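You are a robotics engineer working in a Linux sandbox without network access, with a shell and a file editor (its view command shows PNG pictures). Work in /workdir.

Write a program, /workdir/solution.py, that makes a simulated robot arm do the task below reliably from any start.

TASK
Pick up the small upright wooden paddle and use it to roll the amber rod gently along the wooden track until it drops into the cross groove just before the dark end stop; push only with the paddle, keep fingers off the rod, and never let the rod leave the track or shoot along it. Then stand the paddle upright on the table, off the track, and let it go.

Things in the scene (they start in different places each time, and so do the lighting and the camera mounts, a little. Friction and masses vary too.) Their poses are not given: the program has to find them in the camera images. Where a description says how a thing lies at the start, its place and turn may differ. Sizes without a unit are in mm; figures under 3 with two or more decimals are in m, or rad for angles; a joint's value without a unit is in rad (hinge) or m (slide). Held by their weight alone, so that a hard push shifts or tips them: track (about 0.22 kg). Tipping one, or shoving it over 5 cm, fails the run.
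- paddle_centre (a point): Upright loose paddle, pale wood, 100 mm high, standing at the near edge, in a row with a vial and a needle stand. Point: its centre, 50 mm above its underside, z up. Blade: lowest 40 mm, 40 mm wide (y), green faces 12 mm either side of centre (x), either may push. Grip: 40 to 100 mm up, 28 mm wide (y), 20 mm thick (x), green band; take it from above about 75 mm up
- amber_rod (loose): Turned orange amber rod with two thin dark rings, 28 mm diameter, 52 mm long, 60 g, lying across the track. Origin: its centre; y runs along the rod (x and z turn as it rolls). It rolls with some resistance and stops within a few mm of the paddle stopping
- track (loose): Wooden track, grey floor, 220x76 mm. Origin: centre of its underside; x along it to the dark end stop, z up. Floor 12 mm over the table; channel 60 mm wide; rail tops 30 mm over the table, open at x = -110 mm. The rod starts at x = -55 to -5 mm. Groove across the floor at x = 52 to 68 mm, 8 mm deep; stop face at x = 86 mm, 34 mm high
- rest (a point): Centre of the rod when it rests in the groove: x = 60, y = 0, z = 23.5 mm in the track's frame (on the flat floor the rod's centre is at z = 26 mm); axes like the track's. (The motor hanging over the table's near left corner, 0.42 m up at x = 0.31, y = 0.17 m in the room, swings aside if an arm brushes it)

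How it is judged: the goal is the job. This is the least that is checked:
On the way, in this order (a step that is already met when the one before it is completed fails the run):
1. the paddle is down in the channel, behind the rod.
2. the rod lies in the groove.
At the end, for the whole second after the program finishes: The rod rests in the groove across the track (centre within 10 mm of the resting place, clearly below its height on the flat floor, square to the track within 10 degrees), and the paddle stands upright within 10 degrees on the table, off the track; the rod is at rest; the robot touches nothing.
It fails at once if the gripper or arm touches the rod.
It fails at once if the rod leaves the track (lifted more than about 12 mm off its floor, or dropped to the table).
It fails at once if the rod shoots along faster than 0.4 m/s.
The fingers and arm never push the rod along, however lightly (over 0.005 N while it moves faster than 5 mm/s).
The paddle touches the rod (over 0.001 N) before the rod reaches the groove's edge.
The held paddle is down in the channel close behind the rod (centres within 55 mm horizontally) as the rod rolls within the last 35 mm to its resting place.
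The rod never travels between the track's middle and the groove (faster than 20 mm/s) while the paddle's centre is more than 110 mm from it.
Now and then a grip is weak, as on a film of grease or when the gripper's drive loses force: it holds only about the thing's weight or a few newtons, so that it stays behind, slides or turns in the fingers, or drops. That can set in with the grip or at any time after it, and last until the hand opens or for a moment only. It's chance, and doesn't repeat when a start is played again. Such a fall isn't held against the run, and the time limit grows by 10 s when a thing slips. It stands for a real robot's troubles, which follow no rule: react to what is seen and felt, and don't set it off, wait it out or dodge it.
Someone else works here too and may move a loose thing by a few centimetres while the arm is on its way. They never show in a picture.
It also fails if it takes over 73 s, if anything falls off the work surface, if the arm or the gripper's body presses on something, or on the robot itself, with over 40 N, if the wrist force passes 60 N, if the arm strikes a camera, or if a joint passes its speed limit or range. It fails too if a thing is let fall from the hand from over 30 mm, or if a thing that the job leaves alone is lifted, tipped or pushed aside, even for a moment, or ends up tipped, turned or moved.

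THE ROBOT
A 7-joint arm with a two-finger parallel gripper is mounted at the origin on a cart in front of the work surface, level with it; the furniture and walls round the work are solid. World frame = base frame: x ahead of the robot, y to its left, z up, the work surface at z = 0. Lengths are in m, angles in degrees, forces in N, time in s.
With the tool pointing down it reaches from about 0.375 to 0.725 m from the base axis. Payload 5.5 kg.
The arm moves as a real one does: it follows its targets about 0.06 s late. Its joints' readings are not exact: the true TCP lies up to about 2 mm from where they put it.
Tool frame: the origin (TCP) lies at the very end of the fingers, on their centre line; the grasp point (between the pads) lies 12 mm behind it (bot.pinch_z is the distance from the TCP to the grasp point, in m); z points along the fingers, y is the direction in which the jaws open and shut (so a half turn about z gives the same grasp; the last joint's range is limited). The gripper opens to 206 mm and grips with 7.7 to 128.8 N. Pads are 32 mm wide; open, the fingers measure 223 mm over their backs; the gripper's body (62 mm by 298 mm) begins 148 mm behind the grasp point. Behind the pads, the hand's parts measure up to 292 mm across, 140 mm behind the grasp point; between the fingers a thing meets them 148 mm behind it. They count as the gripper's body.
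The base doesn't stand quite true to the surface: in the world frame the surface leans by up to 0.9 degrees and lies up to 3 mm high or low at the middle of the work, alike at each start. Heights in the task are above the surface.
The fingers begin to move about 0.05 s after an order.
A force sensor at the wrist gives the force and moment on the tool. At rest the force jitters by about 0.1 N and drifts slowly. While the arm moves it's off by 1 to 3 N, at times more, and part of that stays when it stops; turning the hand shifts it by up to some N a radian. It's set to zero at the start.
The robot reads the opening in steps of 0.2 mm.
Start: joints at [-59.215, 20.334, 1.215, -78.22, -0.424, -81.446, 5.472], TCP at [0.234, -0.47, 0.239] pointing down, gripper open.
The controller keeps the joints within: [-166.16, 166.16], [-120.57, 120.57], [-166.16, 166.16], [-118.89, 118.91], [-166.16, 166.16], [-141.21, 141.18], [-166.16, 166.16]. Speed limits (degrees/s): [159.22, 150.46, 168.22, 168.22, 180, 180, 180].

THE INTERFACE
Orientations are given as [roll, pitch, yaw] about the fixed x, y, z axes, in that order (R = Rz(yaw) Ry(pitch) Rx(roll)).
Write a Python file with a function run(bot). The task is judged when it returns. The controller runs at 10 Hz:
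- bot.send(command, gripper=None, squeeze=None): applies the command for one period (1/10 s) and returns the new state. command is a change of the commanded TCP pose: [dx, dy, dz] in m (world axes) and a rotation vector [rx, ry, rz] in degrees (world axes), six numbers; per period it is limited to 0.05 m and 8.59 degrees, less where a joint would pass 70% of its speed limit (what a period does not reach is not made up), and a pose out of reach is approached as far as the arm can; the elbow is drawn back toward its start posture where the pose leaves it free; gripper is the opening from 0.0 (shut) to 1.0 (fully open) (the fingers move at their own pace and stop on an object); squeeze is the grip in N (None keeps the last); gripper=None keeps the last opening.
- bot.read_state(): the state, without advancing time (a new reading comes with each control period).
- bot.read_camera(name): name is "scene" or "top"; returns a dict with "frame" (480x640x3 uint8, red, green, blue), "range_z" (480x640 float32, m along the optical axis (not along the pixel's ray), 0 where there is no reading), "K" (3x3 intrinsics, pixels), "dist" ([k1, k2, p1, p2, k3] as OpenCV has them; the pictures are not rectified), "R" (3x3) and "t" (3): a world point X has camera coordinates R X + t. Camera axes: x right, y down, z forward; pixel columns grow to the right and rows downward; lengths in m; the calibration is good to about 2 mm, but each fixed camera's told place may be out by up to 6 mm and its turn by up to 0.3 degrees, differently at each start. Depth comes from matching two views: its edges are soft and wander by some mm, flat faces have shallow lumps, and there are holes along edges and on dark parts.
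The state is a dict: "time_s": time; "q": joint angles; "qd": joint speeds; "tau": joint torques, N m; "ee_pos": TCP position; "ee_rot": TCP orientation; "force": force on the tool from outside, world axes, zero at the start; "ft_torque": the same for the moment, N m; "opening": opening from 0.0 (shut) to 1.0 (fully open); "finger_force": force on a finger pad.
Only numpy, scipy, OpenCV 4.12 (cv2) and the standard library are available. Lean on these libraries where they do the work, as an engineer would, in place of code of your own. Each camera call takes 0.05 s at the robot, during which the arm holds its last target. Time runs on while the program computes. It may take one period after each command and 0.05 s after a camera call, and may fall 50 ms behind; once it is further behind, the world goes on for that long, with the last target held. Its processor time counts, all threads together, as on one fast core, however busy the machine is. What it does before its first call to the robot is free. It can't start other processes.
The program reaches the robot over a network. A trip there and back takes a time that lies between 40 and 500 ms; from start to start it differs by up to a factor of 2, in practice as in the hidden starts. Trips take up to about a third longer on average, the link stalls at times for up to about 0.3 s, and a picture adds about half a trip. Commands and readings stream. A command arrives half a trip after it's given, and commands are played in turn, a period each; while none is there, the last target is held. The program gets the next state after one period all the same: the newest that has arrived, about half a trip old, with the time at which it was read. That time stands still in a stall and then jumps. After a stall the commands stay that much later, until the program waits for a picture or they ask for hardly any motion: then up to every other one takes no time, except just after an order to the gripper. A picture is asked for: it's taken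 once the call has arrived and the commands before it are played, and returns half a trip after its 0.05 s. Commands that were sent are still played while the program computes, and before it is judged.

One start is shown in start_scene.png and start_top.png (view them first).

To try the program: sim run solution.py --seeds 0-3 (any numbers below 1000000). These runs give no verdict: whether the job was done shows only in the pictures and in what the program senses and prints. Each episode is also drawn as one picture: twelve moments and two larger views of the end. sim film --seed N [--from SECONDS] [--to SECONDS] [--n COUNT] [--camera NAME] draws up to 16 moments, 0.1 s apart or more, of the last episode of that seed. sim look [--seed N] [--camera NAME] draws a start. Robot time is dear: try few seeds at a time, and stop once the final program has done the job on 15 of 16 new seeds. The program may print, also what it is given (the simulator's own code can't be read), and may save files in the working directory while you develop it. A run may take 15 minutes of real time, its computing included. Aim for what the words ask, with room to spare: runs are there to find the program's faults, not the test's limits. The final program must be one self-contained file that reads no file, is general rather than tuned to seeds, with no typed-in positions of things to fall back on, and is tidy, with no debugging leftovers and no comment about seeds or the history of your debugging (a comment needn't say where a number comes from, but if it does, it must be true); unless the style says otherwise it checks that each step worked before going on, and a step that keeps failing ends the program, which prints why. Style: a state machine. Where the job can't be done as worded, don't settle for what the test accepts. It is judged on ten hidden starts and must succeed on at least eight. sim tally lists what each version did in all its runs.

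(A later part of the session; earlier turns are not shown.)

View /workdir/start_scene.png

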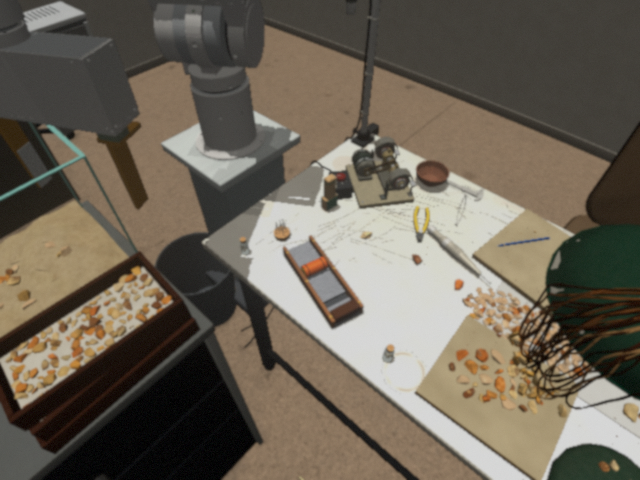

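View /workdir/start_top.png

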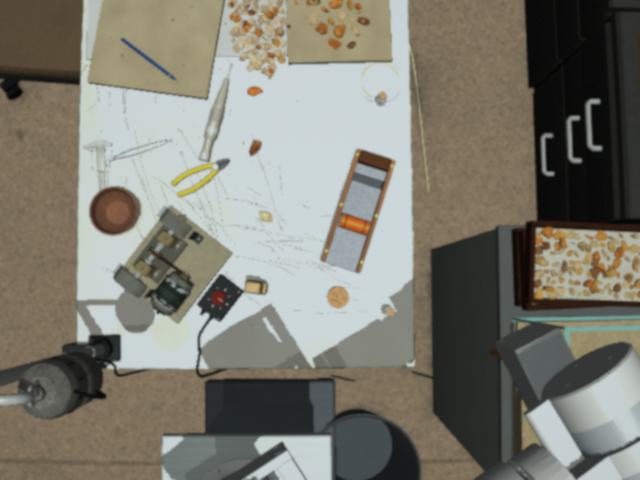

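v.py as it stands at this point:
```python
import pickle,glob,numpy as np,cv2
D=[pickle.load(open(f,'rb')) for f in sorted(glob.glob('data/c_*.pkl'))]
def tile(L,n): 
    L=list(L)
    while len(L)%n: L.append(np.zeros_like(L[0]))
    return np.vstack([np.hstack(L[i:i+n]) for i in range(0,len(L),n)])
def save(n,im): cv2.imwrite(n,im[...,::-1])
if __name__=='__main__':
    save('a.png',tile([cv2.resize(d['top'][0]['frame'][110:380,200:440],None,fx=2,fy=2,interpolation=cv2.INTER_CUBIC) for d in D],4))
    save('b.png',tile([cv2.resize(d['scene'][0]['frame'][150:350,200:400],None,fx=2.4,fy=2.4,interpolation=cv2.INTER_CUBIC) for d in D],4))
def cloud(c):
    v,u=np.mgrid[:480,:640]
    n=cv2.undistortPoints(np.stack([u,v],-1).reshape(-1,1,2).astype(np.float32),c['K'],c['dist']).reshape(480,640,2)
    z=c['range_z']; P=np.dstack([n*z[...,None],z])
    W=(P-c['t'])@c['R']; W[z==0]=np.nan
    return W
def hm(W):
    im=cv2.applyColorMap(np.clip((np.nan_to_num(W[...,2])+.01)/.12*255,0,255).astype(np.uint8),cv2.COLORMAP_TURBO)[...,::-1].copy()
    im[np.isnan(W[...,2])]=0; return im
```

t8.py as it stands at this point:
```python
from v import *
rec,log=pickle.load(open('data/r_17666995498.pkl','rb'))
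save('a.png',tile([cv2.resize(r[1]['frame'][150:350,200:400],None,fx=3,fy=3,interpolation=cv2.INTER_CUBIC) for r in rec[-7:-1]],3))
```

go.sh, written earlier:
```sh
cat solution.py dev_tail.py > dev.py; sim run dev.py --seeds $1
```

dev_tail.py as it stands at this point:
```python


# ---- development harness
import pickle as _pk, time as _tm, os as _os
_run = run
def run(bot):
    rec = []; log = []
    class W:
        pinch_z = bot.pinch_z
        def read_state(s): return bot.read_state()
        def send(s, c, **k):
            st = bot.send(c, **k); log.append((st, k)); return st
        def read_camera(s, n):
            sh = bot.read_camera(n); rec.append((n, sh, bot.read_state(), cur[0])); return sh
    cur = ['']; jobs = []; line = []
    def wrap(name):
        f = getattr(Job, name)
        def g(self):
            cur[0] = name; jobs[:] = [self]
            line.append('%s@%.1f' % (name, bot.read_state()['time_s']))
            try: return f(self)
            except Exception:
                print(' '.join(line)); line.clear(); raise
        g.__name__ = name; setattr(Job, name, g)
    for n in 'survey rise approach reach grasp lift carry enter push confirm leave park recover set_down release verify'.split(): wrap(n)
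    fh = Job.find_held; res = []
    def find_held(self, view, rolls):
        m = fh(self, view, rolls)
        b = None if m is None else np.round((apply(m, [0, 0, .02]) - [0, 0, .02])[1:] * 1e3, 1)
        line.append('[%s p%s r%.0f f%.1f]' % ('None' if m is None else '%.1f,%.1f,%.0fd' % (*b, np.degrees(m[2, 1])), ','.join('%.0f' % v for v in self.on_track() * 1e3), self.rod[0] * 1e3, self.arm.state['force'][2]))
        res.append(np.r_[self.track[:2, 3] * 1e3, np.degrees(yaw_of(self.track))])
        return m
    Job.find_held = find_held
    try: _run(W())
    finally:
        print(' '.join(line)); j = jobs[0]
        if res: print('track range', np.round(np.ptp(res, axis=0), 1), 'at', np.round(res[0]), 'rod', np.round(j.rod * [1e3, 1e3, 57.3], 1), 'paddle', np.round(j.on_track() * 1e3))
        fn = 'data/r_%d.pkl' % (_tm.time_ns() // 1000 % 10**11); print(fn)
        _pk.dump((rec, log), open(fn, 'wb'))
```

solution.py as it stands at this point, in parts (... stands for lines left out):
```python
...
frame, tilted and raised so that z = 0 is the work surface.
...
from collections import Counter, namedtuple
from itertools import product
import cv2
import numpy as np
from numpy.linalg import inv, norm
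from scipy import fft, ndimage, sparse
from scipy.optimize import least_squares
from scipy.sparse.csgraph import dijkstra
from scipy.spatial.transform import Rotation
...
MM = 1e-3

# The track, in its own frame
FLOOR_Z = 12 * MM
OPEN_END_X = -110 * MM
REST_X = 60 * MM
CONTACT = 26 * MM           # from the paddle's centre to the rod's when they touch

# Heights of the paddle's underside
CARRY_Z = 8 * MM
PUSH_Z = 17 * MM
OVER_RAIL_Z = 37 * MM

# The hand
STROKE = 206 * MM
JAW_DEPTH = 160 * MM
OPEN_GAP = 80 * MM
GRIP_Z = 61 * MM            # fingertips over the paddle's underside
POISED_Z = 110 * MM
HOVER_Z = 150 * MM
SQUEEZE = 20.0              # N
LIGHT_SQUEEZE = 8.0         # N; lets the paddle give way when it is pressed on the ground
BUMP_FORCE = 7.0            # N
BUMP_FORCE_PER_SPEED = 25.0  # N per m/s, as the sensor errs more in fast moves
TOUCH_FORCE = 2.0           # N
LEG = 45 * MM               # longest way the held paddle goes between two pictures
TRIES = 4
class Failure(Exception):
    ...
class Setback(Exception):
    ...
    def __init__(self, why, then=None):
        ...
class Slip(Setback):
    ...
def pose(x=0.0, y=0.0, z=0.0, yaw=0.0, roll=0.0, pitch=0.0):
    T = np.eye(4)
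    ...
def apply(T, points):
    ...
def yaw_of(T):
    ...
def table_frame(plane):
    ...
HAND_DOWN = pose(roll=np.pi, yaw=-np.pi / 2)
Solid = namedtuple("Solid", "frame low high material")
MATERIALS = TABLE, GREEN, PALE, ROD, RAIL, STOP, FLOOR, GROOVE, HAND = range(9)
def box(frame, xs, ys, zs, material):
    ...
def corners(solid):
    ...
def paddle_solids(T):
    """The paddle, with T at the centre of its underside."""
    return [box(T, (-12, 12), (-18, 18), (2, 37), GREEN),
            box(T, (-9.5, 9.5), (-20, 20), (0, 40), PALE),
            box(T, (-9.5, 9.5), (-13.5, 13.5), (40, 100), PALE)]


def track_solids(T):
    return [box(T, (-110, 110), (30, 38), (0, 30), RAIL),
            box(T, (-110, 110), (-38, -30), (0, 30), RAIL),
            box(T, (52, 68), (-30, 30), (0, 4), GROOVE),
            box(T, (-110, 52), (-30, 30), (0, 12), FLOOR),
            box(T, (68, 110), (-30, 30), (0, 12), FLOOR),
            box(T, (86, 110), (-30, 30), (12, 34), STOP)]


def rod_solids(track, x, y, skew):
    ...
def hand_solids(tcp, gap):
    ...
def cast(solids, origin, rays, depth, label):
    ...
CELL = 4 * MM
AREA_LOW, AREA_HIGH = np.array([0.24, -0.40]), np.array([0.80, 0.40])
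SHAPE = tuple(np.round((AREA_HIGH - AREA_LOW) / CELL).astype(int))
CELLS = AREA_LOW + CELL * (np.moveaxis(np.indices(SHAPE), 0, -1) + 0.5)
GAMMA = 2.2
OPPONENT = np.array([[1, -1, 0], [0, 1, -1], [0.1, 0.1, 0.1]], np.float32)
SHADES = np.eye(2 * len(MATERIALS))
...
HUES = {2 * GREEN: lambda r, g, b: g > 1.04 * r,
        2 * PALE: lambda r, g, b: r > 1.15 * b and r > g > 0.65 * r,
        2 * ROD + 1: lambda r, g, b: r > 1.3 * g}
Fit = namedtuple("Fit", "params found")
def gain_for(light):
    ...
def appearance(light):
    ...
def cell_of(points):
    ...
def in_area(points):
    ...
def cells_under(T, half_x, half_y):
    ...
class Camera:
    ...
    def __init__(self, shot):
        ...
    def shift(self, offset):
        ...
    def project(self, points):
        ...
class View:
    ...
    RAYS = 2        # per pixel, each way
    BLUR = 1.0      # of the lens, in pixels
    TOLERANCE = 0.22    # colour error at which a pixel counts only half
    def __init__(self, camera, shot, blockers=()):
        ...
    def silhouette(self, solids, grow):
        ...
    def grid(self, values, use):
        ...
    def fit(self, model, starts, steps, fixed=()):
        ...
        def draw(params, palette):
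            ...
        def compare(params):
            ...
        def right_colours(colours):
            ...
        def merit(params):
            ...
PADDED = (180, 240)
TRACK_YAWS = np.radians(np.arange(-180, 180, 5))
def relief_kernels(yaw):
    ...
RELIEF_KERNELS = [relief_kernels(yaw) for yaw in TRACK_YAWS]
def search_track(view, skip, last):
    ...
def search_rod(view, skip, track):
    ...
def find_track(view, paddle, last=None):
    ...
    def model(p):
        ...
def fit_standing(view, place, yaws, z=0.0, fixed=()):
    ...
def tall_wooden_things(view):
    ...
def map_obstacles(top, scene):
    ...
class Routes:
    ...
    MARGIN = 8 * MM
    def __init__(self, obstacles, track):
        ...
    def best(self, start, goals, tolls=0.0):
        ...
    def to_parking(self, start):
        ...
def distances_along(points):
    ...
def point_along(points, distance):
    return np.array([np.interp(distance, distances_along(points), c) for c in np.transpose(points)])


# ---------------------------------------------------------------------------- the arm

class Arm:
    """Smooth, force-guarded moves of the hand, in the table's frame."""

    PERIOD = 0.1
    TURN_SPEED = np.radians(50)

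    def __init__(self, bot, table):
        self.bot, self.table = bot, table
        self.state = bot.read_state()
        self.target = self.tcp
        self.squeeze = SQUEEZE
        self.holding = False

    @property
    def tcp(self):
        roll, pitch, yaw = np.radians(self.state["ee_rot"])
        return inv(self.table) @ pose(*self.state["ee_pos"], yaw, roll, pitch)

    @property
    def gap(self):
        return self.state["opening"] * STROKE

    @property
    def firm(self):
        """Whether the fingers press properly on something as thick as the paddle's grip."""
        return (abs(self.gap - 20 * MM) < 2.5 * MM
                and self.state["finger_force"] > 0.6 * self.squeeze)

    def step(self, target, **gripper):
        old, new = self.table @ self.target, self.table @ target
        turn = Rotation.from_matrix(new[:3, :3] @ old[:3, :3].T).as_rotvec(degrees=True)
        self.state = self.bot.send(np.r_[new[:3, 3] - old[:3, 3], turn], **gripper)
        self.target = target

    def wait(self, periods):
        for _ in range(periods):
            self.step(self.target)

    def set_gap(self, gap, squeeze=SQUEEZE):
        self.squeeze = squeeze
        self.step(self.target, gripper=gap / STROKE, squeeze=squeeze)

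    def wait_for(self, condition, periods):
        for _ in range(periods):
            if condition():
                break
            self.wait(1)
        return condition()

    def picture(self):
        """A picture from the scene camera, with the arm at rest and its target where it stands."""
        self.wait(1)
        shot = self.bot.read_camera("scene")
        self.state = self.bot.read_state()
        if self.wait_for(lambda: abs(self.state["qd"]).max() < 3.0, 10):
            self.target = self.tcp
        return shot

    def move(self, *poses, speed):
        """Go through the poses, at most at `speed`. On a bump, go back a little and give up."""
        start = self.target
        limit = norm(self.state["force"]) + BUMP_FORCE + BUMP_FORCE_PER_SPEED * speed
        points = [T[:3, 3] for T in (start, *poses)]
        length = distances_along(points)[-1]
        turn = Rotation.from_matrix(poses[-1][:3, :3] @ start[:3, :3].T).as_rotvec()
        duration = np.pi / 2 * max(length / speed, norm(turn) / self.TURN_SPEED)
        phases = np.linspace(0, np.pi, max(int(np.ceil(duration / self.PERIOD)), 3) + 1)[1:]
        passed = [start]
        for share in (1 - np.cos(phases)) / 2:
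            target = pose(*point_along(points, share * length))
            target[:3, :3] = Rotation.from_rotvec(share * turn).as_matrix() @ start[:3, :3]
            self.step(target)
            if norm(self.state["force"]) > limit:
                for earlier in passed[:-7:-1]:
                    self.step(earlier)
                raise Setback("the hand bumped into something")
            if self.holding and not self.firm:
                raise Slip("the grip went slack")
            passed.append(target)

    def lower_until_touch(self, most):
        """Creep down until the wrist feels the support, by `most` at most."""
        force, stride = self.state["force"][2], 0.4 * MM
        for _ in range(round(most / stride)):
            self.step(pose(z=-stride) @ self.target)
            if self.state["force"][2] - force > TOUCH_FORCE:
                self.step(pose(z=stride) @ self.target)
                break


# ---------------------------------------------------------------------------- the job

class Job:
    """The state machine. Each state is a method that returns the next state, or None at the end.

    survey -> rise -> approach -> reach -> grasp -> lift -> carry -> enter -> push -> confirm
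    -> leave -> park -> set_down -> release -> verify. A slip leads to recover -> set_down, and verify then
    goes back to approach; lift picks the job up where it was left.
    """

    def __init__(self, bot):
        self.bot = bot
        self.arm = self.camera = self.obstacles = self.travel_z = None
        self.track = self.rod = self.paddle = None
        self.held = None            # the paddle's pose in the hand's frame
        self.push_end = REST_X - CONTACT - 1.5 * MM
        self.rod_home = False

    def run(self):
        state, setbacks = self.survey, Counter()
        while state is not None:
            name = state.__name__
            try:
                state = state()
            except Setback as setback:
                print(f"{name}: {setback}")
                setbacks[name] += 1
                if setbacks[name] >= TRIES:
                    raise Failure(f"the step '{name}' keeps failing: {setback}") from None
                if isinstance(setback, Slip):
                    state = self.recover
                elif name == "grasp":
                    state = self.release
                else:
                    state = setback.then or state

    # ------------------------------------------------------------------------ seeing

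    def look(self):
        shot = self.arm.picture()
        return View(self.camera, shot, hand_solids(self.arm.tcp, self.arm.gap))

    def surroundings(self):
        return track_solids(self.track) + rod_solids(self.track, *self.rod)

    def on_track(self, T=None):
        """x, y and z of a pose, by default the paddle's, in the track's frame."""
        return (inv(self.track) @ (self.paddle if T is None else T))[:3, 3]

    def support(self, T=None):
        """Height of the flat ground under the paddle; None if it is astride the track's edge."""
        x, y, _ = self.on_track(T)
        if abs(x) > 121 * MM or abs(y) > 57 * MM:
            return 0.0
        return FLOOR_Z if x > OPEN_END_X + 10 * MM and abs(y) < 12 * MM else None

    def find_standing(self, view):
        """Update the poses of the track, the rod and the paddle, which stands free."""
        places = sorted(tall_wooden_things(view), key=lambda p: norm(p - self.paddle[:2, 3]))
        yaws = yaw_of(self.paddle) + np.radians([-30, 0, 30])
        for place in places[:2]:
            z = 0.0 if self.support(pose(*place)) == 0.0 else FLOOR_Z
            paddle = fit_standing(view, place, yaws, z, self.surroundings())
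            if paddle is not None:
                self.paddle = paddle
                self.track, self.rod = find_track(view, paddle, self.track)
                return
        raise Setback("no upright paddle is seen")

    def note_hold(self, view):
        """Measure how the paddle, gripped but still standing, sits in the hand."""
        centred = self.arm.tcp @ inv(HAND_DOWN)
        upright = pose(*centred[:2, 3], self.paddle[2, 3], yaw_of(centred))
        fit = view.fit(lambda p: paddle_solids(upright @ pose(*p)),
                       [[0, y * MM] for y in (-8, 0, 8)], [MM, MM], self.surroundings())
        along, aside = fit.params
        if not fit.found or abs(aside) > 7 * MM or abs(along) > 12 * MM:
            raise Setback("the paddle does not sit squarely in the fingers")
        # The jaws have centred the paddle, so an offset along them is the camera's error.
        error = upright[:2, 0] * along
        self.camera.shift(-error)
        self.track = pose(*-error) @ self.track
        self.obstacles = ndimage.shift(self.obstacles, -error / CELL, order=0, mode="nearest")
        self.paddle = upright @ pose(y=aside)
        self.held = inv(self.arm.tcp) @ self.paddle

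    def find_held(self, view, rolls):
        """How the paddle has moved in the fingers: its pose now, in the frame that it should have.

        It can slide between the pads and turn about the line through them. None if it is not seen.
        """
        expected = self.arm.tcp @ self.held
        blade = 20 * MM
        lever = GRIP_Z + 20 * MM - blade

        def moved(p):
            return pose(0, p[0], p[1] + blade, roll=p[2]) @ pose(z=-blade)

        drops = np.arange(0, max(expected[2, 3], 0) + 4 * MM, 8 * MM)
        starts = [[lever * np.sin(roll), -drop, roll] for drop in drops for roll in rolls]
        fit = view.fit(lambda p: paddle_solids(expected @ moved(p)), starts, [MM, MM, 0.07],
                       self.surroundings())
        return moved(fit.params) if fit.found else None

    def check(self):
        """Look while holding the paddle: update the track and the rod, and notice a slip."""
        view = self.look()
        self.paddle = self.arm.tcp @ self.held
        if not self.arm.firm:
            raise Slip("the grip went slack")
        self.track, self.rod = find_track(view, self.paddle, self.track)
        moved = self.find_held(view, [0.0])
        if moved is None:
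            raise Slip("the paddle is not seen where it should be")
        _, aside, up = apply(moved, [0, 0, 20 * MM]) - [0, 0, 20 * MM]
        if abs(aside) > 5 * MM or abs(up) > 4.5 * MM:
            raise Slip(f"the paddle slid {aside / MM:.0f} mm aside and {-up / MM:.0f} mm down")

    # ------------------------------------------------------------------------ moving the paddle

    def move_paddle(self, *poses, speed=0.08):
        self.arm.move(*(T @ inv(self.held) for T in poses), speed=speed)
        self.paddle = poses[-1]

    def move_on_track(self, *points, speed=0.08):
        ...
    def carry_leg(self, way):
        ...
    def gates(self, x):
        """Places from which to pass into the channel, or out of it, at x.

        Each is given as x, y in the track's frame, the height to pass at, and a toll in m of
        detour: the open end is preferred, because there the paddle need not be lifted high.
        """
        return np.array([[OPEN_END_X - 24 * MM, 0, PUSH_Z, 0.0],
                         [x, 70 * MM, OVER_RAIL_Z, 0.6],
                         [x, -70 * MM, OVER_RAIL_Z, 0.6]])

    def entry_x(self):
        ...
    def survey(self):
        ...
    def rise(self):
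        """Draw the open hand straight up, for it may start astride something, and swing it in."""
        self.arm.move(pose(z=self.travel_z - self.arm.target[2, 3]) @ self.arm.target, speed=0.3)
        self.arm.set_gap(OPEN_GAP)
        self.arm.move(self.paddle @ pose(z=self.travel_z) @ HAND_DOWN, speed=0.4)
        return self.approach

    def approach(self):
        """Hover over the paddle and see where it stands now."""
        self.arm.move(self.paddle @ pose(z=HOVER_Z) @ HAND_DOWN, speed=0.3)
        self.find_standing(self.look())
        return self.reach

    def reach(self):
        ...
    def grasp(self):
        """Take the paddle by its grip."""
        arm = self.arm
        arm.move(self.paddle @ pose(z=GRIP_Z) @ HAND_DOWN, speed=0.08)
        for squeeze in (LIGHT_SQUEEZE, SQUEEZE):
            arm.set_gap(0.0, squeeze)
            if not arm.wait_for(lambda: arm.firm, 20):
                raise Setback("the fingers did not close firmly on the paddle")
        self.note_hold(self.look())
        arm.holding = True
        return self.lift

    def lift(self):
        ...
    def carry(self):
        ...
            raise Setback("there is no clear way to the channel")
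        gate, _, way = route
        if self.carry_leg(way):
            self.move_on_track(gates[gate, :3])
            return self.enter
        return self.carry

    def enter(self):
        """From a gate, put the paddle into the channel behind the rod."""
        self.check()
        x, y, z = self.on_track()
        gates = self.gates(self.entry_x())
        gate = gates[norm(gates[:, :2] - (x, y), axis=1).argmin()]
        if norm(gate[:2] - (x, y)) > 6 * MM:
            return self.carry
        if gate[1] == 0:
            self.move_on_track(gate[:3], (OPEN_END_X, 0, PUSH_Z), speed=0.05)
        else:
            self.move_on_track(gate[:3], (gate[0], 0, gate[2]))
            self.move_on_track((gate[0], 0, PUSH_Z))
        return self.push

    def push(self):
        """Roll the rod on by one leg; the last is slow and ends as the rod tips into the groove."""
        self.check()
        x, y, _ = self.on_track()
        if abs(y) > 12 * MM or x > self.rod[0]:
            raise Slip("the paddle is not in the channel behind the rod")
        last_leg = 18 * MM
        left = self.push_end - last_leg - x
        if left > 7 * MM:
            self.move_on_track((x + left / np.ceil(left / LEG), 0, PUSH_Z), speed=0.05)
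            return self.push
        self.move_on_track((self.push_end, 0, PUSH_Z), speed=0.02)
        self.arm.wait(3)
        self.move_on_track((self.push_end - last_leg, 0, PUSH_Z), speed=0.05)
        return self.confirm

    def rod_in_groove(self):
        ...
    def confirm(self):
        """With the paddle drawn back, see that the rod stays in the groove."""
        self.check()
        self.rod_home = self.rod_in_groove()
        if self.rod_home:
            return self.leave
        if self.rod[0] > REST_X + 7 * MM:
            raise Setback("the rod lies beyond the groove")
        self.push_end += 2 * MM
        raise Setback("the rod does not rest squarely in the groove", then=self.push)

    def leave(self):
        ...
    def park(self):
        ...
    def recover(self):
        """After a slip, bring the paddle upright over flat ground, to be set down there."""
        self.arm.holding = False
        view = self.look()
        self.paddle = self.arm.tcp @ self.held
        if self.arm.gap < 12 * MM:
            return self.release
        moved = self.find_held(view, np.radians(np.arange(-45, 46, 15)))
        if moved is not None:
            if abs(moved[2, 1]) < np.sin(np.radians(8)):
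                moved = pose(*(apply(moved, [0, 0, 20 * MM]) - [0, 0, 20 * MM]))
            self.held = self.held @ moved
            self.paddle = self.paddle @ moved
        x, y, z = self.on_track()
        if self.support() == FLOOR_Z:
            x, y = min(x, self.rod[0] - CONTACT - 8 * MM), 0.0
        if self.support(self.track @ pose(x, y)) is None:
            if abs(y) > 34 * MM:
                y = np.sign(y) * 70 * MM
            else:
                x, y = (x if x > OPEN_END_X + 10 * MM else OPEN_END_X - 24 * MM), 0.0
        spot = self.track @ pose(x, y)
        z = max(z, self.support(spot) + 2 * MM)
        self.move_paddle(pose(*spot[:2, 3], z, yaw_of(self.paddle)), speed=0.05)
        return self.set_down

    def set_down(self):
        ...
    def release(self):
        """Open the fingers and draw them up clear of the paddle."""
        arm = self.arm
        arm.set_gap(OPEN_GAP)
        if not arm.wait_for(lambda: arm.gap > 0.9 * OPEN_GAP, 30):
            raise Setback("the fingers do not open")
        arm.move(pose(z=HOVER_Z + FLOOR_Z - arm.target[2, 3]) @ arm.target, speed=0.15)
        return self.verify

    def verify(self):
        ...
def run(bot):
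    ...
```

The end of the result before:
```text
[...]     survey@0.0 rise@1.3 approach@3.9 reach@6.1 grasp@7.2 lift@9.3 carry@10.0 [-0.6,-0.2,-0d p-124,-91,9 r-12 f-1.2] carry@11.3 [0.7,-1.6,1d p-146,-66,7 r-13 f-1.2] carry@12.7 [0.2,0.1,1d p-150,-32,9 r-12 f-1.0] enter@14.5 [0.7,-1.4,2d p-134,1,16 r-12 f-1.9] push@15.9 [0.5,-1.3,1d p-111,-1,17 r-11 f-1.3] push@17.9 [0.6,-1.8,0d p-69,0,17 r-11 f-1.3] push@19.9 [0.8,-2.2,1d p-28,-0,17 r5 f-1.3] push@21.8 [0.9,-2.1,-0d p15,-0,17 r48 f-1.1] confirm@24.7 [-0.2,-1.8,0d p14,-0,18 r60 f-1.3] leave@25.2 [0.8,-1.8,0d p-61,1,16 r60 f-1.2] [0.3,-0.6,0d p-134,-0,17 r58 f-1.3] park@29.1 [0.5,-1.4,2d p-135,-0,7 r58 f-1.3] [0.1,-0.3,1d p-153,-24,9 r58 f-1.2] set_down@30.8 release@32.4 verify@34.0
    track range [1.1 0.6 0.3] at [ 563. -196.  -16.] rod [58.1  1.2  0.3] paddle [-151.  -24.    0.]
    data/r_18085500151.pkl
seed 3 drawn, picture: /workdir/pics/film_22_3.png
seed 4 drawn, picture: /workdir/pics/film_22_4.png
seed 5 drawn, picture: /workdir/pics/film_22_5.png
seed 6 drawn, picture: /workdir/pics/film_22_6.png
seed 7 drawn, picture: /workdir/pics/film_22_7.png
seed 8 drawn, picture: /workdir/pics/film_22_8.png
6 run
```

```bash
cd /workdir; python3 - <<'E'
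s=open('solution.py').read()
def rep(a,b):
    global s
    assert s.count(a)==1,(s.count(a),a); s=s.replace(a,b)
rep('''        """A picture from the scene camera, with the arm at rest and its target where it stands."""''','''        """A picture from the scene camera with the arm at rest, which also trims the target."""''')
rep('''            self.target = self.tcp
        return shot''','''            # A small error is mostly overshoot, which changes sign with the next move.
            error = (self.tcp - self.target)[:3, 3]
            self.target = self.tcp if norm(error) > 5 * MM else pose(*error / 4) @ self.target
        return shot''')
rep("On a bump, go back a little and give up.","On a bump, go back the same way.")
rep("passed[:-7:-1]","reversed(passed)")
rep('''        if abs(aside) > 5 * MM or abs(up) > 4.5 * MM:
''','''        # The camera and the arm drift apart a little with the distance from the grasp.
        if max(abs(aside), abs(up)) > 4 * MM + 0.01 * norm(self.paddle[:2, 3] - self.taken_at):
''')
rep('''        self.held = inv(self.arm.tcp) @ self.paddle
''','''        self.held = inv(self.arm.tcp) @ self.paddle
        self.taken_at = self.paddle[:2, 3]
''')
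rep('''        self.push_end = REST_X - CONTACT - 1.5 * MM
''','''        self.taken_at = None        # where on the table it was gripped
        self.push_end = REST_X - CONTACT - 3 * MM
''')
rep("self.push_end += 2 * MM","self.push_end += 3 * MM")
a=s.index('    def enter(self)');b=s.index('    def push(self)')
s=s[:a]+'''    def enter(self):
        """From a gate, put the paddle into the channel behind the rod."""
        self.check()
        place = self.on_track()[:2]
        gates = self.gates(self.entry_x())
        at_gate = norm(gates[:, :2] - place, axis=1) < 6 * MM
        if at_gate[0]:
            self.move_on_track(gates[0, :3], (OPEN_END_X, 0, PUSH_Z), speed=0.05)
        elif at_gate.any() or self.support() == FLOOR_Z:
            self.move_on_track((self.entry_x(), 0, OVER_RAIL_Z))
            self.move_on_track((self.entry_x(), 0, PUSH_Z), speed=0.05)
        else:
            return self.carry
        return self.push

'''+s[b:]
rep('''        arm.set_gap(OPEN_GAP)
        if not arm.wait_for(lambda: arm.gap > 0.9 * OPEN_GAP, 30):''','''        arm.set_gap(RELEASE_GAP)
        if not arm.wait_for(lambda: arm.gap > 0.9 * RELEASE_GAP, 30):''')
rep("OPEN_GAP = 80 * MM\n","OPEN_GAP = 70 * MM\nRELEASE_GAP = 50 * MM\n")
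rep('''        self.arm.move(self.paddle @ pose(z=HOVER_Z)''','''        self.arm.set_gap(OPEN_GAP)
        self.arm.move(self.paddle @ pose(z=HOVER_Z)''')
open('solution.py','w').write(s)
t=open('dev_tail.py').read()
t=t.replace('''            st = bot.send(c, **k); log.append((st, k)); return st
''','''            if inj and inj['st'] == 0 and cur[0] == inj['state']:
                inj['n'] -= 1
                if inj['n'] < 0:
                    inj['st'] = 1; k = dict(gripper=inj['gap'] / 206); line.append('<<INJECT %.1f>>' % bot.read_state()['time_s'])
            elif inj and inj['st'] == 1:
                inj['dur'] -= 1
                if k.get('gripper', 0) > 0: inj['st'] = 3
                elif inj['dur'] <= 0: inj['st'] = 2; k = dict(k, gripper=0.0); inj['dur'] = 5
                else: k = {}
            elif inj and inj['st'] == 2:
                inj['dur'] -= 1
                if inj['dur'] <= 0: inj['st'] = 3
            st = bot.send(c, **k); log.append((st, k)); return mask(st)
''').replace("def read_state(s): return bot.read_state()","def read_state(s): return mask(bot.read_state())").replace("    class W:",'''    inj = None
    for f in sorted(_os.listdir('inj')):
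        try:
            txt = open('inj/' + f).read(); _os.remove('inj/' + f); a = txt.split()
            inj = dict(state=a[0], n=int(a[1]), dur=int(a[2]), gap=float(a[3]), st=0); print('inject', txt); break
        except OSError: pass
    def mask(st):
        return dict(st, opening=20.1 / 206, finger_force=20.0) if inj and inj['st'] in (1, 2) else st
    class W:''')
open('dev_tail.py','w').write(t)
E
mkdir -p inj; i=0; for c in "carry 5 999 20.5" "enter 3 999 20.5" "push 25 3 21" "leave 12 999 20.5"; do echo $c > inj/$i; i=$((i+1)); done; sh go.sh 9-12
python3 - <<'E'
from v import *
for d in D[:5]:
    W=cloud(d['scene'][0]);m=(W[...,0]>.33)&(W[...,0]<.45)&(W[...,1]>0.0)&(W[...,1]<.07)&(W[...,2]>.02);print(np.percentile(W[m][:,2],[50,80,95,99]).round(3),W[m&(W[...,2]>.04)][:,1].min())
E
```

```text
seed 9: ran (41.75 s, 3.54 s of it while the program computed)
  peaks (forces smoothed over 0.04 s; joint_speed as a share of its limit): {'wrist_N': 18.71, 'joint_speed': 0.5}; upsets: ['paddle was moved 22 mm at 5.1 s']
  printed:
    inject carry 5 999 20.5
    
    survey@0.0 rise@1.1 approach@3.7 reach@5.7 grasp@6.8 lift@8.8 carry@9.5 [-0.3,-0.1,0d p-189,-26,10 r-20 f-1.5] <<INJECT 10.4>> carry@10.7 [-1.3,-6.1,0d p-164,-8,8 r-20 f9.8]
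    carry: the paddle slid -1 mm aside and 6 mm down
    done: the rod rests in the groove and the paddle stands on the table
    recover@11.2 [-1.3,-6.1,0d p-164,-8,8 r-20 f10.0] set_down@11.8 release@13.3 verify@14.7 approach@15.2 reach@16.0 grasp@17.1 lift@19.1 carry@19.8 [0.1,-0.1,0d p-164,-7,8 r-20 f-1.9] enter@21.4 [-0.2,-0.5,-0d p-133,-0,17 r-20 f-1.6] push@22.8 [0.4,-0.5,-0d p-110,-0,17 r-20 f-1.6] push@24.6 [0.4,-0.6,0d p-69,-0,17 r-20 f-1.7] push@26.3 [0.9,-1.3,1d p-27,-0,17 r8 f-1.7] push@28.2 [0.7,-2.0,0d p13,-0,17 r47 f-1.8] confirm@31.1 [0.4,-1.5,-0d p12,-1,18 r59 f-1.5] leave@31.5 [0.3,-0.9,0d p-61,0,17 r59 f-1.7] [0.3,-0.4,1d p-134,-0,17 r59 f-1.8] park@35.2 [0.2,-0.5,0d p-135,-0,7 r59 f-1.4] [-0.1,-0.1,0d p-153,-2,8 r59 f-2.2] set_down@36.4 release@38.1 verify@39.8
    track range [0.5 0.2 0.2] at [ 599. -178.  -16.] rod [58.5  3.   0.6] paddle [-152.   -2.    0.]
    data/r_18302209455.pkl
seed 10: ran (37.14 s, 3.98 s of it while the program computed)
  peaks (forces smoothed over 0.04 s; joint_speed as a share of its limit): {'wrist_N': 31.37, 'joint_speed': 0.51}
  printed:
    inject push 25 3 21
    
    survey@0.0 rise@1.2 approach@3.4 reach@5.5 grasp@6.7 lift@8.6 carry@9.5 [-0.6,1.1,1d p-195,-143,10 r-39 f-1.1] carry@10.8 [-0.4,0.7,1d p-177,-107,8 r-39 f-1.0] carry@12.1 [-0.5,0.5,1d p-171,-68,7 r-38 f-1.1] carry@13.4 [0.0,0.2,1d p-154,-32,8 r-38 f-1.4] enter@15.1 [-0.0,-0.2,0d p-133,0,17 r-39 f-1.3] push@16.3 [-0.1,0.1,1d p-110,-1,17 r-39 f-1.4] push@18.1 [-0.1,-0.8,0d p-69,-1,17 r-38 f-1.4] <<INJECT 19.6>> push@19.9 [-2.5,-5.3,-0d p-28,-1,17 r5 f0.7] push@21.7 [-2.3,-5.4,0d p13,-1,17 r45 f8.0]
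    push: the hand bumped into something
    push@24.6 [-1.6,-6.4,0d p32,-0,17 r61 f3.5]
    push: the hand bumped into something
    done: the rod rests in the groove and the paddle stands on the table
    push@25.3 [-1.6,-6.1,0d p32,-0,17 r61 f12.1] confirm@27.0 [-1.5,-6.3,-1d p12,-4,17 r60 f22.0] leave@27.5 [-1.4,-5.2,1d p-62,-3,16 r60 f16.5] [-2.2,-4.4,1d p-135,2,17 r60 f-1.0] park@31.4 [-1.2,-4.5,0d p-135,1,8 r60 f-1.2] [-1.5,-4.6,0d p-153,11,8 r60 f-1.5] set_down@32.7 release@33.5 verify@35.0
    track range [0.7 0.8 0.3] at [ 624. -169.  -20.] rod [59.8  1.3  0.2] paddle [-150.    7.    0.]
    data/r_18289220977.pkl
seed 11: ran (43.98 s, 4.19 s of it while the program computed)
  peaks (forces smoothed over 0.04 s; joint_speed as a share of its limit): {'wrist_N': 16.4, 'joint_speed': 0.5}
  printed:
    inject leave 12 999 20.5
    
    survey@0.0 rise@2.1 approach@4.6 reach@6.9 grasp@7.9 lift@9.9 carry@11.0 [-0.0,-0.7,0d p-146,-88,10 r-48 f-1.1] carry@12.2 [-0.2,-0.9,0d p-161,-57,8 r-48 f-1.1] carry@13.3 [-0.1,-1.3,-0d p-152,-24,8 r-48 f-1.1] enter@14.8 [0.0,-1.6,1d p-133,-0,17 r-48 f-0.7] push@16.1 [0.1,-1.8,0d p-109,-0,17 r-48 f-1.1] push@17.8 [0.5,-2.9,0d p-68,-0,17 r-35 f-1.2] push@19.6 [1.0,-3.6,-2d p-27,-0,17 r7 f-1.2] push@21.5 [1.2,-3.8,-1d p13,-0,17 r47 f-1.2] confirm@24.3 [1.2,-3.3,-2d p13,-1,18 r60 f-1.3] leave@24.7 <<INJECT 25.9>> [0.7,-7.1,-1d p-61,0,17 r59 f0.2]
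    leave: the paddle slid 1 mm aside and 7 mm down
    done: the rod rests in the groove and the paddle stands on the table
    recover@26.4 [-0.4,-7.4,-2d p-61,1,17 r59 f0.2] set_down@27.0 release@29.1 verify@30.4 approach@30.9 reach@31.7 grasp@32.8 lift@34.7 confirm@35.0 [0.1,0.0,-0d p-59,1,16 r59 f-1.3] leave@35.6 [-0.1,0.3,1d p-134,-1,17 r59 f-1.0] park@37.6 [-0.5,-0.0,-0d p-135,-1,8 r59 f-1.0] [-0.5,0.6,0d p-154,4,8 r59 f-1.6] set_down@38.8 release@40.6 verify@42.1
    track range [1.  0.7 0.2] at [ 619. -187.  -31.] rod [59.4  1.9  0.3] paddle [-152.    3.    0.]
    data/r_18311441920.pkl
seed 12: ran (52.53 s, 4.27 s of it while the program computed)
  peaks (forces smoothed over 0.04 s; joint_speed as a share of its limit): {'wrist_N': 30.95, 'joint_speed': 0.39}
  printed:
    inject enter 3 999 20.5
    
    survey@0.0 rise@1.1 approach@3.5 reach@5.8 grasp@6.8 lift@8.7 carry@10.2 [-1.1,1.7,1d p-58,-109,10 r-39 f-1.2] carry@11.5 [-0.4,1.6,1d p-83,-138,8 r-40 f-1.3] carry@12.8 [-1.2,1.7,1d p-120,-158,8 r-39 f-1.5] carry@14.1 [-0.8,1.0,1d p-157,-142,8 r-39 f-1.5] carry@15.5 [0.2,1.5,3d p-173,-105,8 r-39 f-1.4] carry@16.8 [0.7,1.0,3d p-176,-64,8 r-39 f-1.3] carry@18.1 [0.5,0.8,2d p-163,-24,8 r-39 f-1.3] enter@19.8 [0.5,0.6,3d p-133,0,17 r-39 f-1.0] <<INJECT 20.4>>
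    enter: the hand bumped into something
    enter@21.4 [1.3,-17.2,0d p-141,-1,17 r-41 f-1.1]
    enter: the paddle slid 1 mm aside and 17 mm down
    done: the rod rests in the groove and the paddle stands on the table
    recover@21.9 [1.3,-17.4,-1d p-140,-1,17 r-41 f-1.3] set_down@22.5 release@24.4 verify@25.7 approach@26.2 reach@27.0 grasp@28.1 lift@30.7 carry@31.4 [0.6,0.7,3d p-136,-0,9 r-42 f-1.3] enter@32.5 [1.0,1.1,3d p-133,0,17 r-42 f-1.6] push@33.8 [0.1,0.1,1d p-110,-0,17 r-42 f-1.4] push@35.5 [-0.3,-0.1,0d p-69,0,17 r-41 f-1.3] push@37.3 [-0.0,-0.3,2d p-27,-0,17 r12 f-1.3] push@39.1 [-0.3,0.4,3d p13,-0,17 r47 f-1.4] confirm@42.0 [-0.0,0.3,2d p12,-0,18 r59 f-1.1] leave@42.4 [0.1,0.1,2d p-61,0,17 r59 f-1.3] [0.8,1.0,3d p-134,-0,17 r58 f-1.4] park@45.9 [0.5,0.8,2d p-135,-1,7 r58 f-1.2] [-0.6,1.9,3d p-150,2,9 r58 f-1.5] set_down@47.4 release@49.0 verify@50.5
    track range [5.9 3.8 0.3] at [ 544. -155.  -28.] rod [58.4 -0.  -0.1] paddle [-149.    1.    0.]
    data/r_18316619809.pkl
seed 9 drawn, picture: /workdir/pics/film_26_9.png
seed 10 drawn, picture: /workdir/pics/film_26_10.png
seed 11 drawn, picture: /workdir/pics/film_26_11.png
seed 12 drawn, picture: /workdir/pics/film_26_12.png
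4 run
[0.034 0.039 0.046 0.049] 0.020156247630811787
[0.032 0.036 0.044 0.047] 0.027803796574541732
[0.039 0.043 0.052 0.056] 0.013861857791379446
[0.042 0.046 0.055 0.059] 0.00849487254593256
[0.041 0.051 0.061 0.075] 0.00026682329842453895
```

```bash
cd /workdir; python3 - <<'E'
s=open('solution.py').read()
def rep(a,b):
    global s
    assert s.count(a)==1,(s.count(a),a); s=s.replace(a,b)
a=s.index('        _, aside, up = apply(moved');b=s.index('    # ------------------------------------------------------------------------ moving')
s=s[:a]+'''        shift = blade_shift(moved)
        # The camera and the arm drift apart a little with the distance from the grasp.
        drift = 0.012 * norm(self.paddle[:2, 3] - self.taken_at)
        if norm(shift) > 4.5 * MM + drift or norm(shift - self.last_shift) > 3.5 * MM:
            raise Slip(f"the paddle slid {shift[1] / MM:.0f} mm aside "
                       f"and {-shift[2] / MM:.0f} mm down")
        self.last_shift = shift
        if self.arm.state["force"][2] - self.empty_force > TOUCH_FORCE:
            raise Slip("the paddle presses on the ground")

'''+s[b:]
rep('''        self.taken_at = self.paddle[:2, 3]
''','''        self.taken_at, self.last_shift = self.paddle[:2, 3], np.zeros(3)
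''')
rep('''        self.push_end = REST''','''        self.last_shift = None      # of its blade since then, as last seen
        self.empty_force = None     # upward force on the empty hand
        self.push_end = REST''')
rep("moved = pose(*(apply(moved, [0, 0, 20 * MM]) - [0, 0, 20 * MM]))","moved = pose(*blade_shift(moved))")
rep('''def track_solids(T):''','''def blade_shift(motion):
    """How far a motion, given in the paddle's frame, takes the middle of the blade."""
    middle = np.array([0, 0, BLADE_Z])
    return apply(motion, middle) - middle


def track_solids(T):''')
rep('''        blade = 20 * MM
        lever = GRIP_Z + 20 * MM - blade
''','')
rep("pose(0, p[0], p[1] + blade, roll=p[2]) @ pose(z=-blade)","pose(0, p[0], p[1] + BLADE_Z, roll=p[2]) @ pose(z=-BLADE_Z)")
rep("[[lever * np.sin(roll), -drop, roll] for drop in drops for roll in rolls]","[[(PIVOT_Z - BLADE_Z) * np.sin(roll), -drop, roll]\n                  for drop in drops for roll in rolls]")
rep('''# Heights of the paddle's underside
''','''# The paddle, from its underside
BLADE_Z = 20 * MM           # the middle of the blade
PIVOT_Z = 80 * MM           # the middle of what the pads press on

# Heights of the paddle's underside over the table
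''')
rep('''        arm = self.arm
        arm.move(self.paddle @ pose(z=GRIP_Z)''','''        arm = self.arm
        self.empty_force = arm.state["force"][2]
        arm.move(self.paddle @ pose(z=GRIP_Z)''')
s=s.replace("OVER_RAIL_Z, 0.6]","OVER_RAIL_Z, 0.5]")
open('solution.py','w').write(s)
E
r(){ echo "$2" > inj/0; cat solution.py dev_tail.py > dev.py; sim run dev.py --seeds $1; }
r 10 "push 25 3 21"; r 7 "carry 12 999 20.05"; r 6 "carry 22 999 20.5";  r 5 "enter 6 999 20.5"
```

```text
seed 10: ran (44.63 s, 3.71 s of it while the program computed)
  peaks (forces smoothed over 0.04 s; joint_speed as a share of its limit): {'wrist_N': 16.8, 'joint_speed': 0.51}
  printed:
    inject push 25 3 21
    
    survey@0.0 rise@0.9 approach@3.1 reach@5.4 grasp@6.4 lift@8.4 carry@9.3 [-0.2,0.9,1d p-194,-143,10 r-39 f-1.6] carry@10.7 [-0.1,0.5,1d p-177,-106,8 r-39 f-1.2] carry@12.0 [-0.1,-0.1,1d p-172,-68,7 r-38 f-1.3] carry@13.4 [0.4,-0.1,1d p-155,-31,8 r-38 f-1.4] enter@15.1 [0.2,-0.5,1d p-133,0,17 r-39 f-1.3] push@16.3 [0.4,-0.1,1d p-110,-1,17 r-39 f-1.4] push@18.1 [0.5,-1.1,1d p-69,-1,17 r-38 f-1.3] <<INJECT 19.6>> push@19.9 [-0.9,-6.4,0d p-28,-1,17 r7 f1.2]
    push: the paddle slid -1 mm aside and 6 mm down
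    done: the rod rests in the groove and the paddle stands on the table
    recover@20.3 [-1.2,-6.4,0d p-27,-1,17 r7 f2.0] set_down@21.0 release@23.1 verify@24.4 approach@24.9 reach@25.7 grasp@26.9 lift@29.1 push@29.4 [-0.2,0.0,1d p-25,-0,16 r12 f-1.1] push@31.2 [-0.1,0.0,-0d p13,-0,17 r45 f-1.5] confirm@34.1 [-0.1,0.1,1d p13,-0,18 r60 f-1.1] leave@34.6 [0.1,0.5,0d p-61,0,17 r60 f-1.2] [0.3,0.9,1d p-134,0,17 r60 f-1.2] park@38.2 [0.2,0.8,1d p-135,-0,7 r60 f-1.3] [-0.1,1.1,1d p-153,2,8 r60 f-1.6] set_down@39.5 release@41.2 verify@42.7
    track range [1.4 1.1 0.3] at [ 625. -169.  -20.] rod [59.7  1.4  0.1] paddle [-152.    1.    0.]
    data/r_18467680748.pkl
seed 10 drawn, picture: /workdir/pics/film_27_10.png
1 run
seed 7: ran (41.84 s, 3.26 s of it while the program computed)
  peaks (forces smoothed over 0.04 s; joint_speed as a share of its limit): {'wrist_N': 14.52, 'joint_speed': 0.48}
  printed:
    inject carry 12 999 20.05
    
    survey@0.0 rise@0.8 approach@3.1 reach@5.4 grasp@6.4 lift@8.3 carry@9.4 [0.2,0.3,2d p-140,-108,10 r-41 f-1.3] carry@10.6 [0.4,0.5,2d p-145,-70,9 r-41 f-1.6] <<INJECT 11.3>> carry@11.9 [-6.3,-9.6,1d p-150,-32,9 r-41 f0.9]
    carry: the paddle slid -6 mm aside and 10 mm down
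    done: the rod rests in the groove and the paddle stands on the table
    recover@12.6 [-6.6,-8.0,1d p-152,-32,8 r-41 f1.7] set_down@13.2 release@14.6 verify@16.0 approach@16.5 reach@17.4 grasp@18.4 lift@20.1 carry@20.9 [0.4,0.1,1d p-150,-38,8 r-41 f-1.4] enter@22.5 [-0.0,-0.1,2d p-133,0,17 r-40 f-1.2] push@23.7 [0.3,0.0,3d p-110,-0,17 r-40 f-1.5] push@25.4 [0.4,-0.6,3d p-69,-0,17 r-40 f-0.9] push@27.2 [0.2,-0.1,2d p-28,-0,17 r5 f-1.3] push@28.9 [0.2,-0.5,2d p13,-0,17 r46 f-1.3] confirm@31.7 [0.3,-0.6,2d p12,-0,18 r60 f-1.3] leave@32.1 [0.5,-0.3,2d p-62,0,17 r59 f-1.4] [0.5,0.1,2d p-134,-0,17 r58 f-1.5] park@35.6 [0.4,-0.1,2d p-135,-0,7 r58 f-1.3] [0.4,0.2,2d p-152,4,8 r58 f-1.3] set_down@36.9 release@38.5 verify@40.0
    track range [0.6 0.4 0.2] at [ 593. -193.  -27.] rod [58.2  2.1 -0. ] paddle [-150.    3.    0.]
    data/r_18564104366.pkl
seed 7 drawn, picture: /workdir/pics/film_28_7.png
1 run
seed 6: ran (48.03 s, 4.14 s of it while the program computed)
  peaks (forces smoothed over 0.04 s; joint_speed as a share of its limit): {'wrist_N': 15.74, 'joint_speed': 0.39}
  printed:
    inject carry 22 999 20.5
    
    survey@0.0 rise@1.5 approach@3.6 reach@5.8 grasp@6.8 lift@8.9 carry@10.1 [-0.1,-1.1,0d p-216,-87,9 r-48 f-0.9] carry@11.3 [-0.2,-2.2,0d p-182,-79,8 r-48 f-1.0] carry@12.6 [0.2,-1.9,0d p-156,-60,8 r-48 f-1.1] <<INJECT 13.7>> carry@13.9 [-4.5,-9.7,1d p-139,-31,8 r-48 f0.2]
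    carry: the paddle slid -4 mm aside and 10 mm down
    done: the rod rests in the groove and the paddle stands on the table
    recover@14.5 [-3.5,-10.5,2d p-141,-32,8 r-48 f0.2] set_down@15.4 release@17.5 verify@18.9 approach@19.4 reach@20.3 grasp@21.4 lift@23.5 carry@24.2 [-0.0,0.5,1d p-137,-36,9 r-48 f-0.8] enter@25.9 [0.2,-0.5,0d p-133,1,17 r-48 f-0.9] push@27.3 [0.0,-0.1,2d p-110,-0,17 r-48 f-0.8] push@29.1 [0.5,-1.2,0d p-69,-0,17 r-39 f-0.9] push@30.8 [0.2,-0.2,1d p-28,0,17 r6 f-0.8] push@32.8 [0.4,-0.1,0d p13,-0,17 r47 f-1.0] confirm@35.6 [-0.6,0.1,0d p12,-1,18 r60 f-1.2] leave@36.0 [0.5,-0.7,1d p-61,0,17 r59 f-0.9] [0.2,-0.0,0d p-134,-0,17 r59 f-0.9] park@39.9 [0.2,-0.4,1d p-135,0,7 r59 f-0.8] park@41.0 [0.5,-0.3,1d p-142,27,8 r59 f-0.8] [0.7,-0.4,1d p-150,53,8 r58 f-1.4] set_down@42.7 release@44.4 verify@46.0
    track range [1.7 0.5 0.2] at [ 591. -218.  -14.] rod [59.3  0.9  0.4] paddle [-148.   52.    0.]
    data/r_18667222315.pkl
seed 6 drawn, picture: /workdir/pics/film_29_6.png
1 run
seed 5: ran (22.42 s, 1.69 s of it while the program computed)
  peaks (forces smoothed over 0.04 s; joint_speed as a share of its limit): {'wrist_N': 12.3, 'joint_speed': 0.44}
  printed:
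    inject enter 6 999 20.5
    
    survey@0.0 rise@1.2 approach@3.5 reach@5.6 grasp@6.6 lift@8.5 carry@9.7 [0.0,-1.2,1d p-123,-115,9 r-54 f-1.4] carry@10.8 [0.1,-1.1,2d p-103,-96,8 r-53 f-1.4] enter@12.4 [0.7,-1.4,-0d p-92,-70,38 r-54 f-1.2] <<INJECT 13.3>> push@14.9 [None p-94,-1,17 r-54 f-0.0]
    push: the paddle is not seen where it should be
    recover@15.4 [None p-94,-1,16 r-54 f-0.1] set_down@16.1 release@18.2 verify@19.6
    verify: no upright paddle is seen
    verify@19.9
    verify: no upright paddle is seen
    verify@20.3
    verify: no upright paddle is seen
    verify@20.7
    verify: no upright paddle is seen
    stopped: the step 'verify' keeps failing: no upright paddle is seen
    
    track range [0.5 0.3 0.3] at [ 541. -173.  -26.] rod [-53.8  -0.8  -0.8] paddle [-94.   0.  14.]
    data/r_18721311517.pkl
seed 5 drawn, picture: /workdir/pics/film_30_5.png
1 run
```

```bash
cd /workdir; cat > t8.py <<'E'
from v import *
import sys
rec,log=pickle.load(open(sys.argv[1],'rb'))
save('a.png',tile([cv2.resize(r[1]['frame'][150:350,200:400],None,fx=3,fy=3,interpolation=cv2.INTER_CUBIC) for r in rec[int(sys.argv[2]):][:6]],3))
E
python3 t8.py data/r_18721311517.pkl -7
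```

View /workdir/a.png

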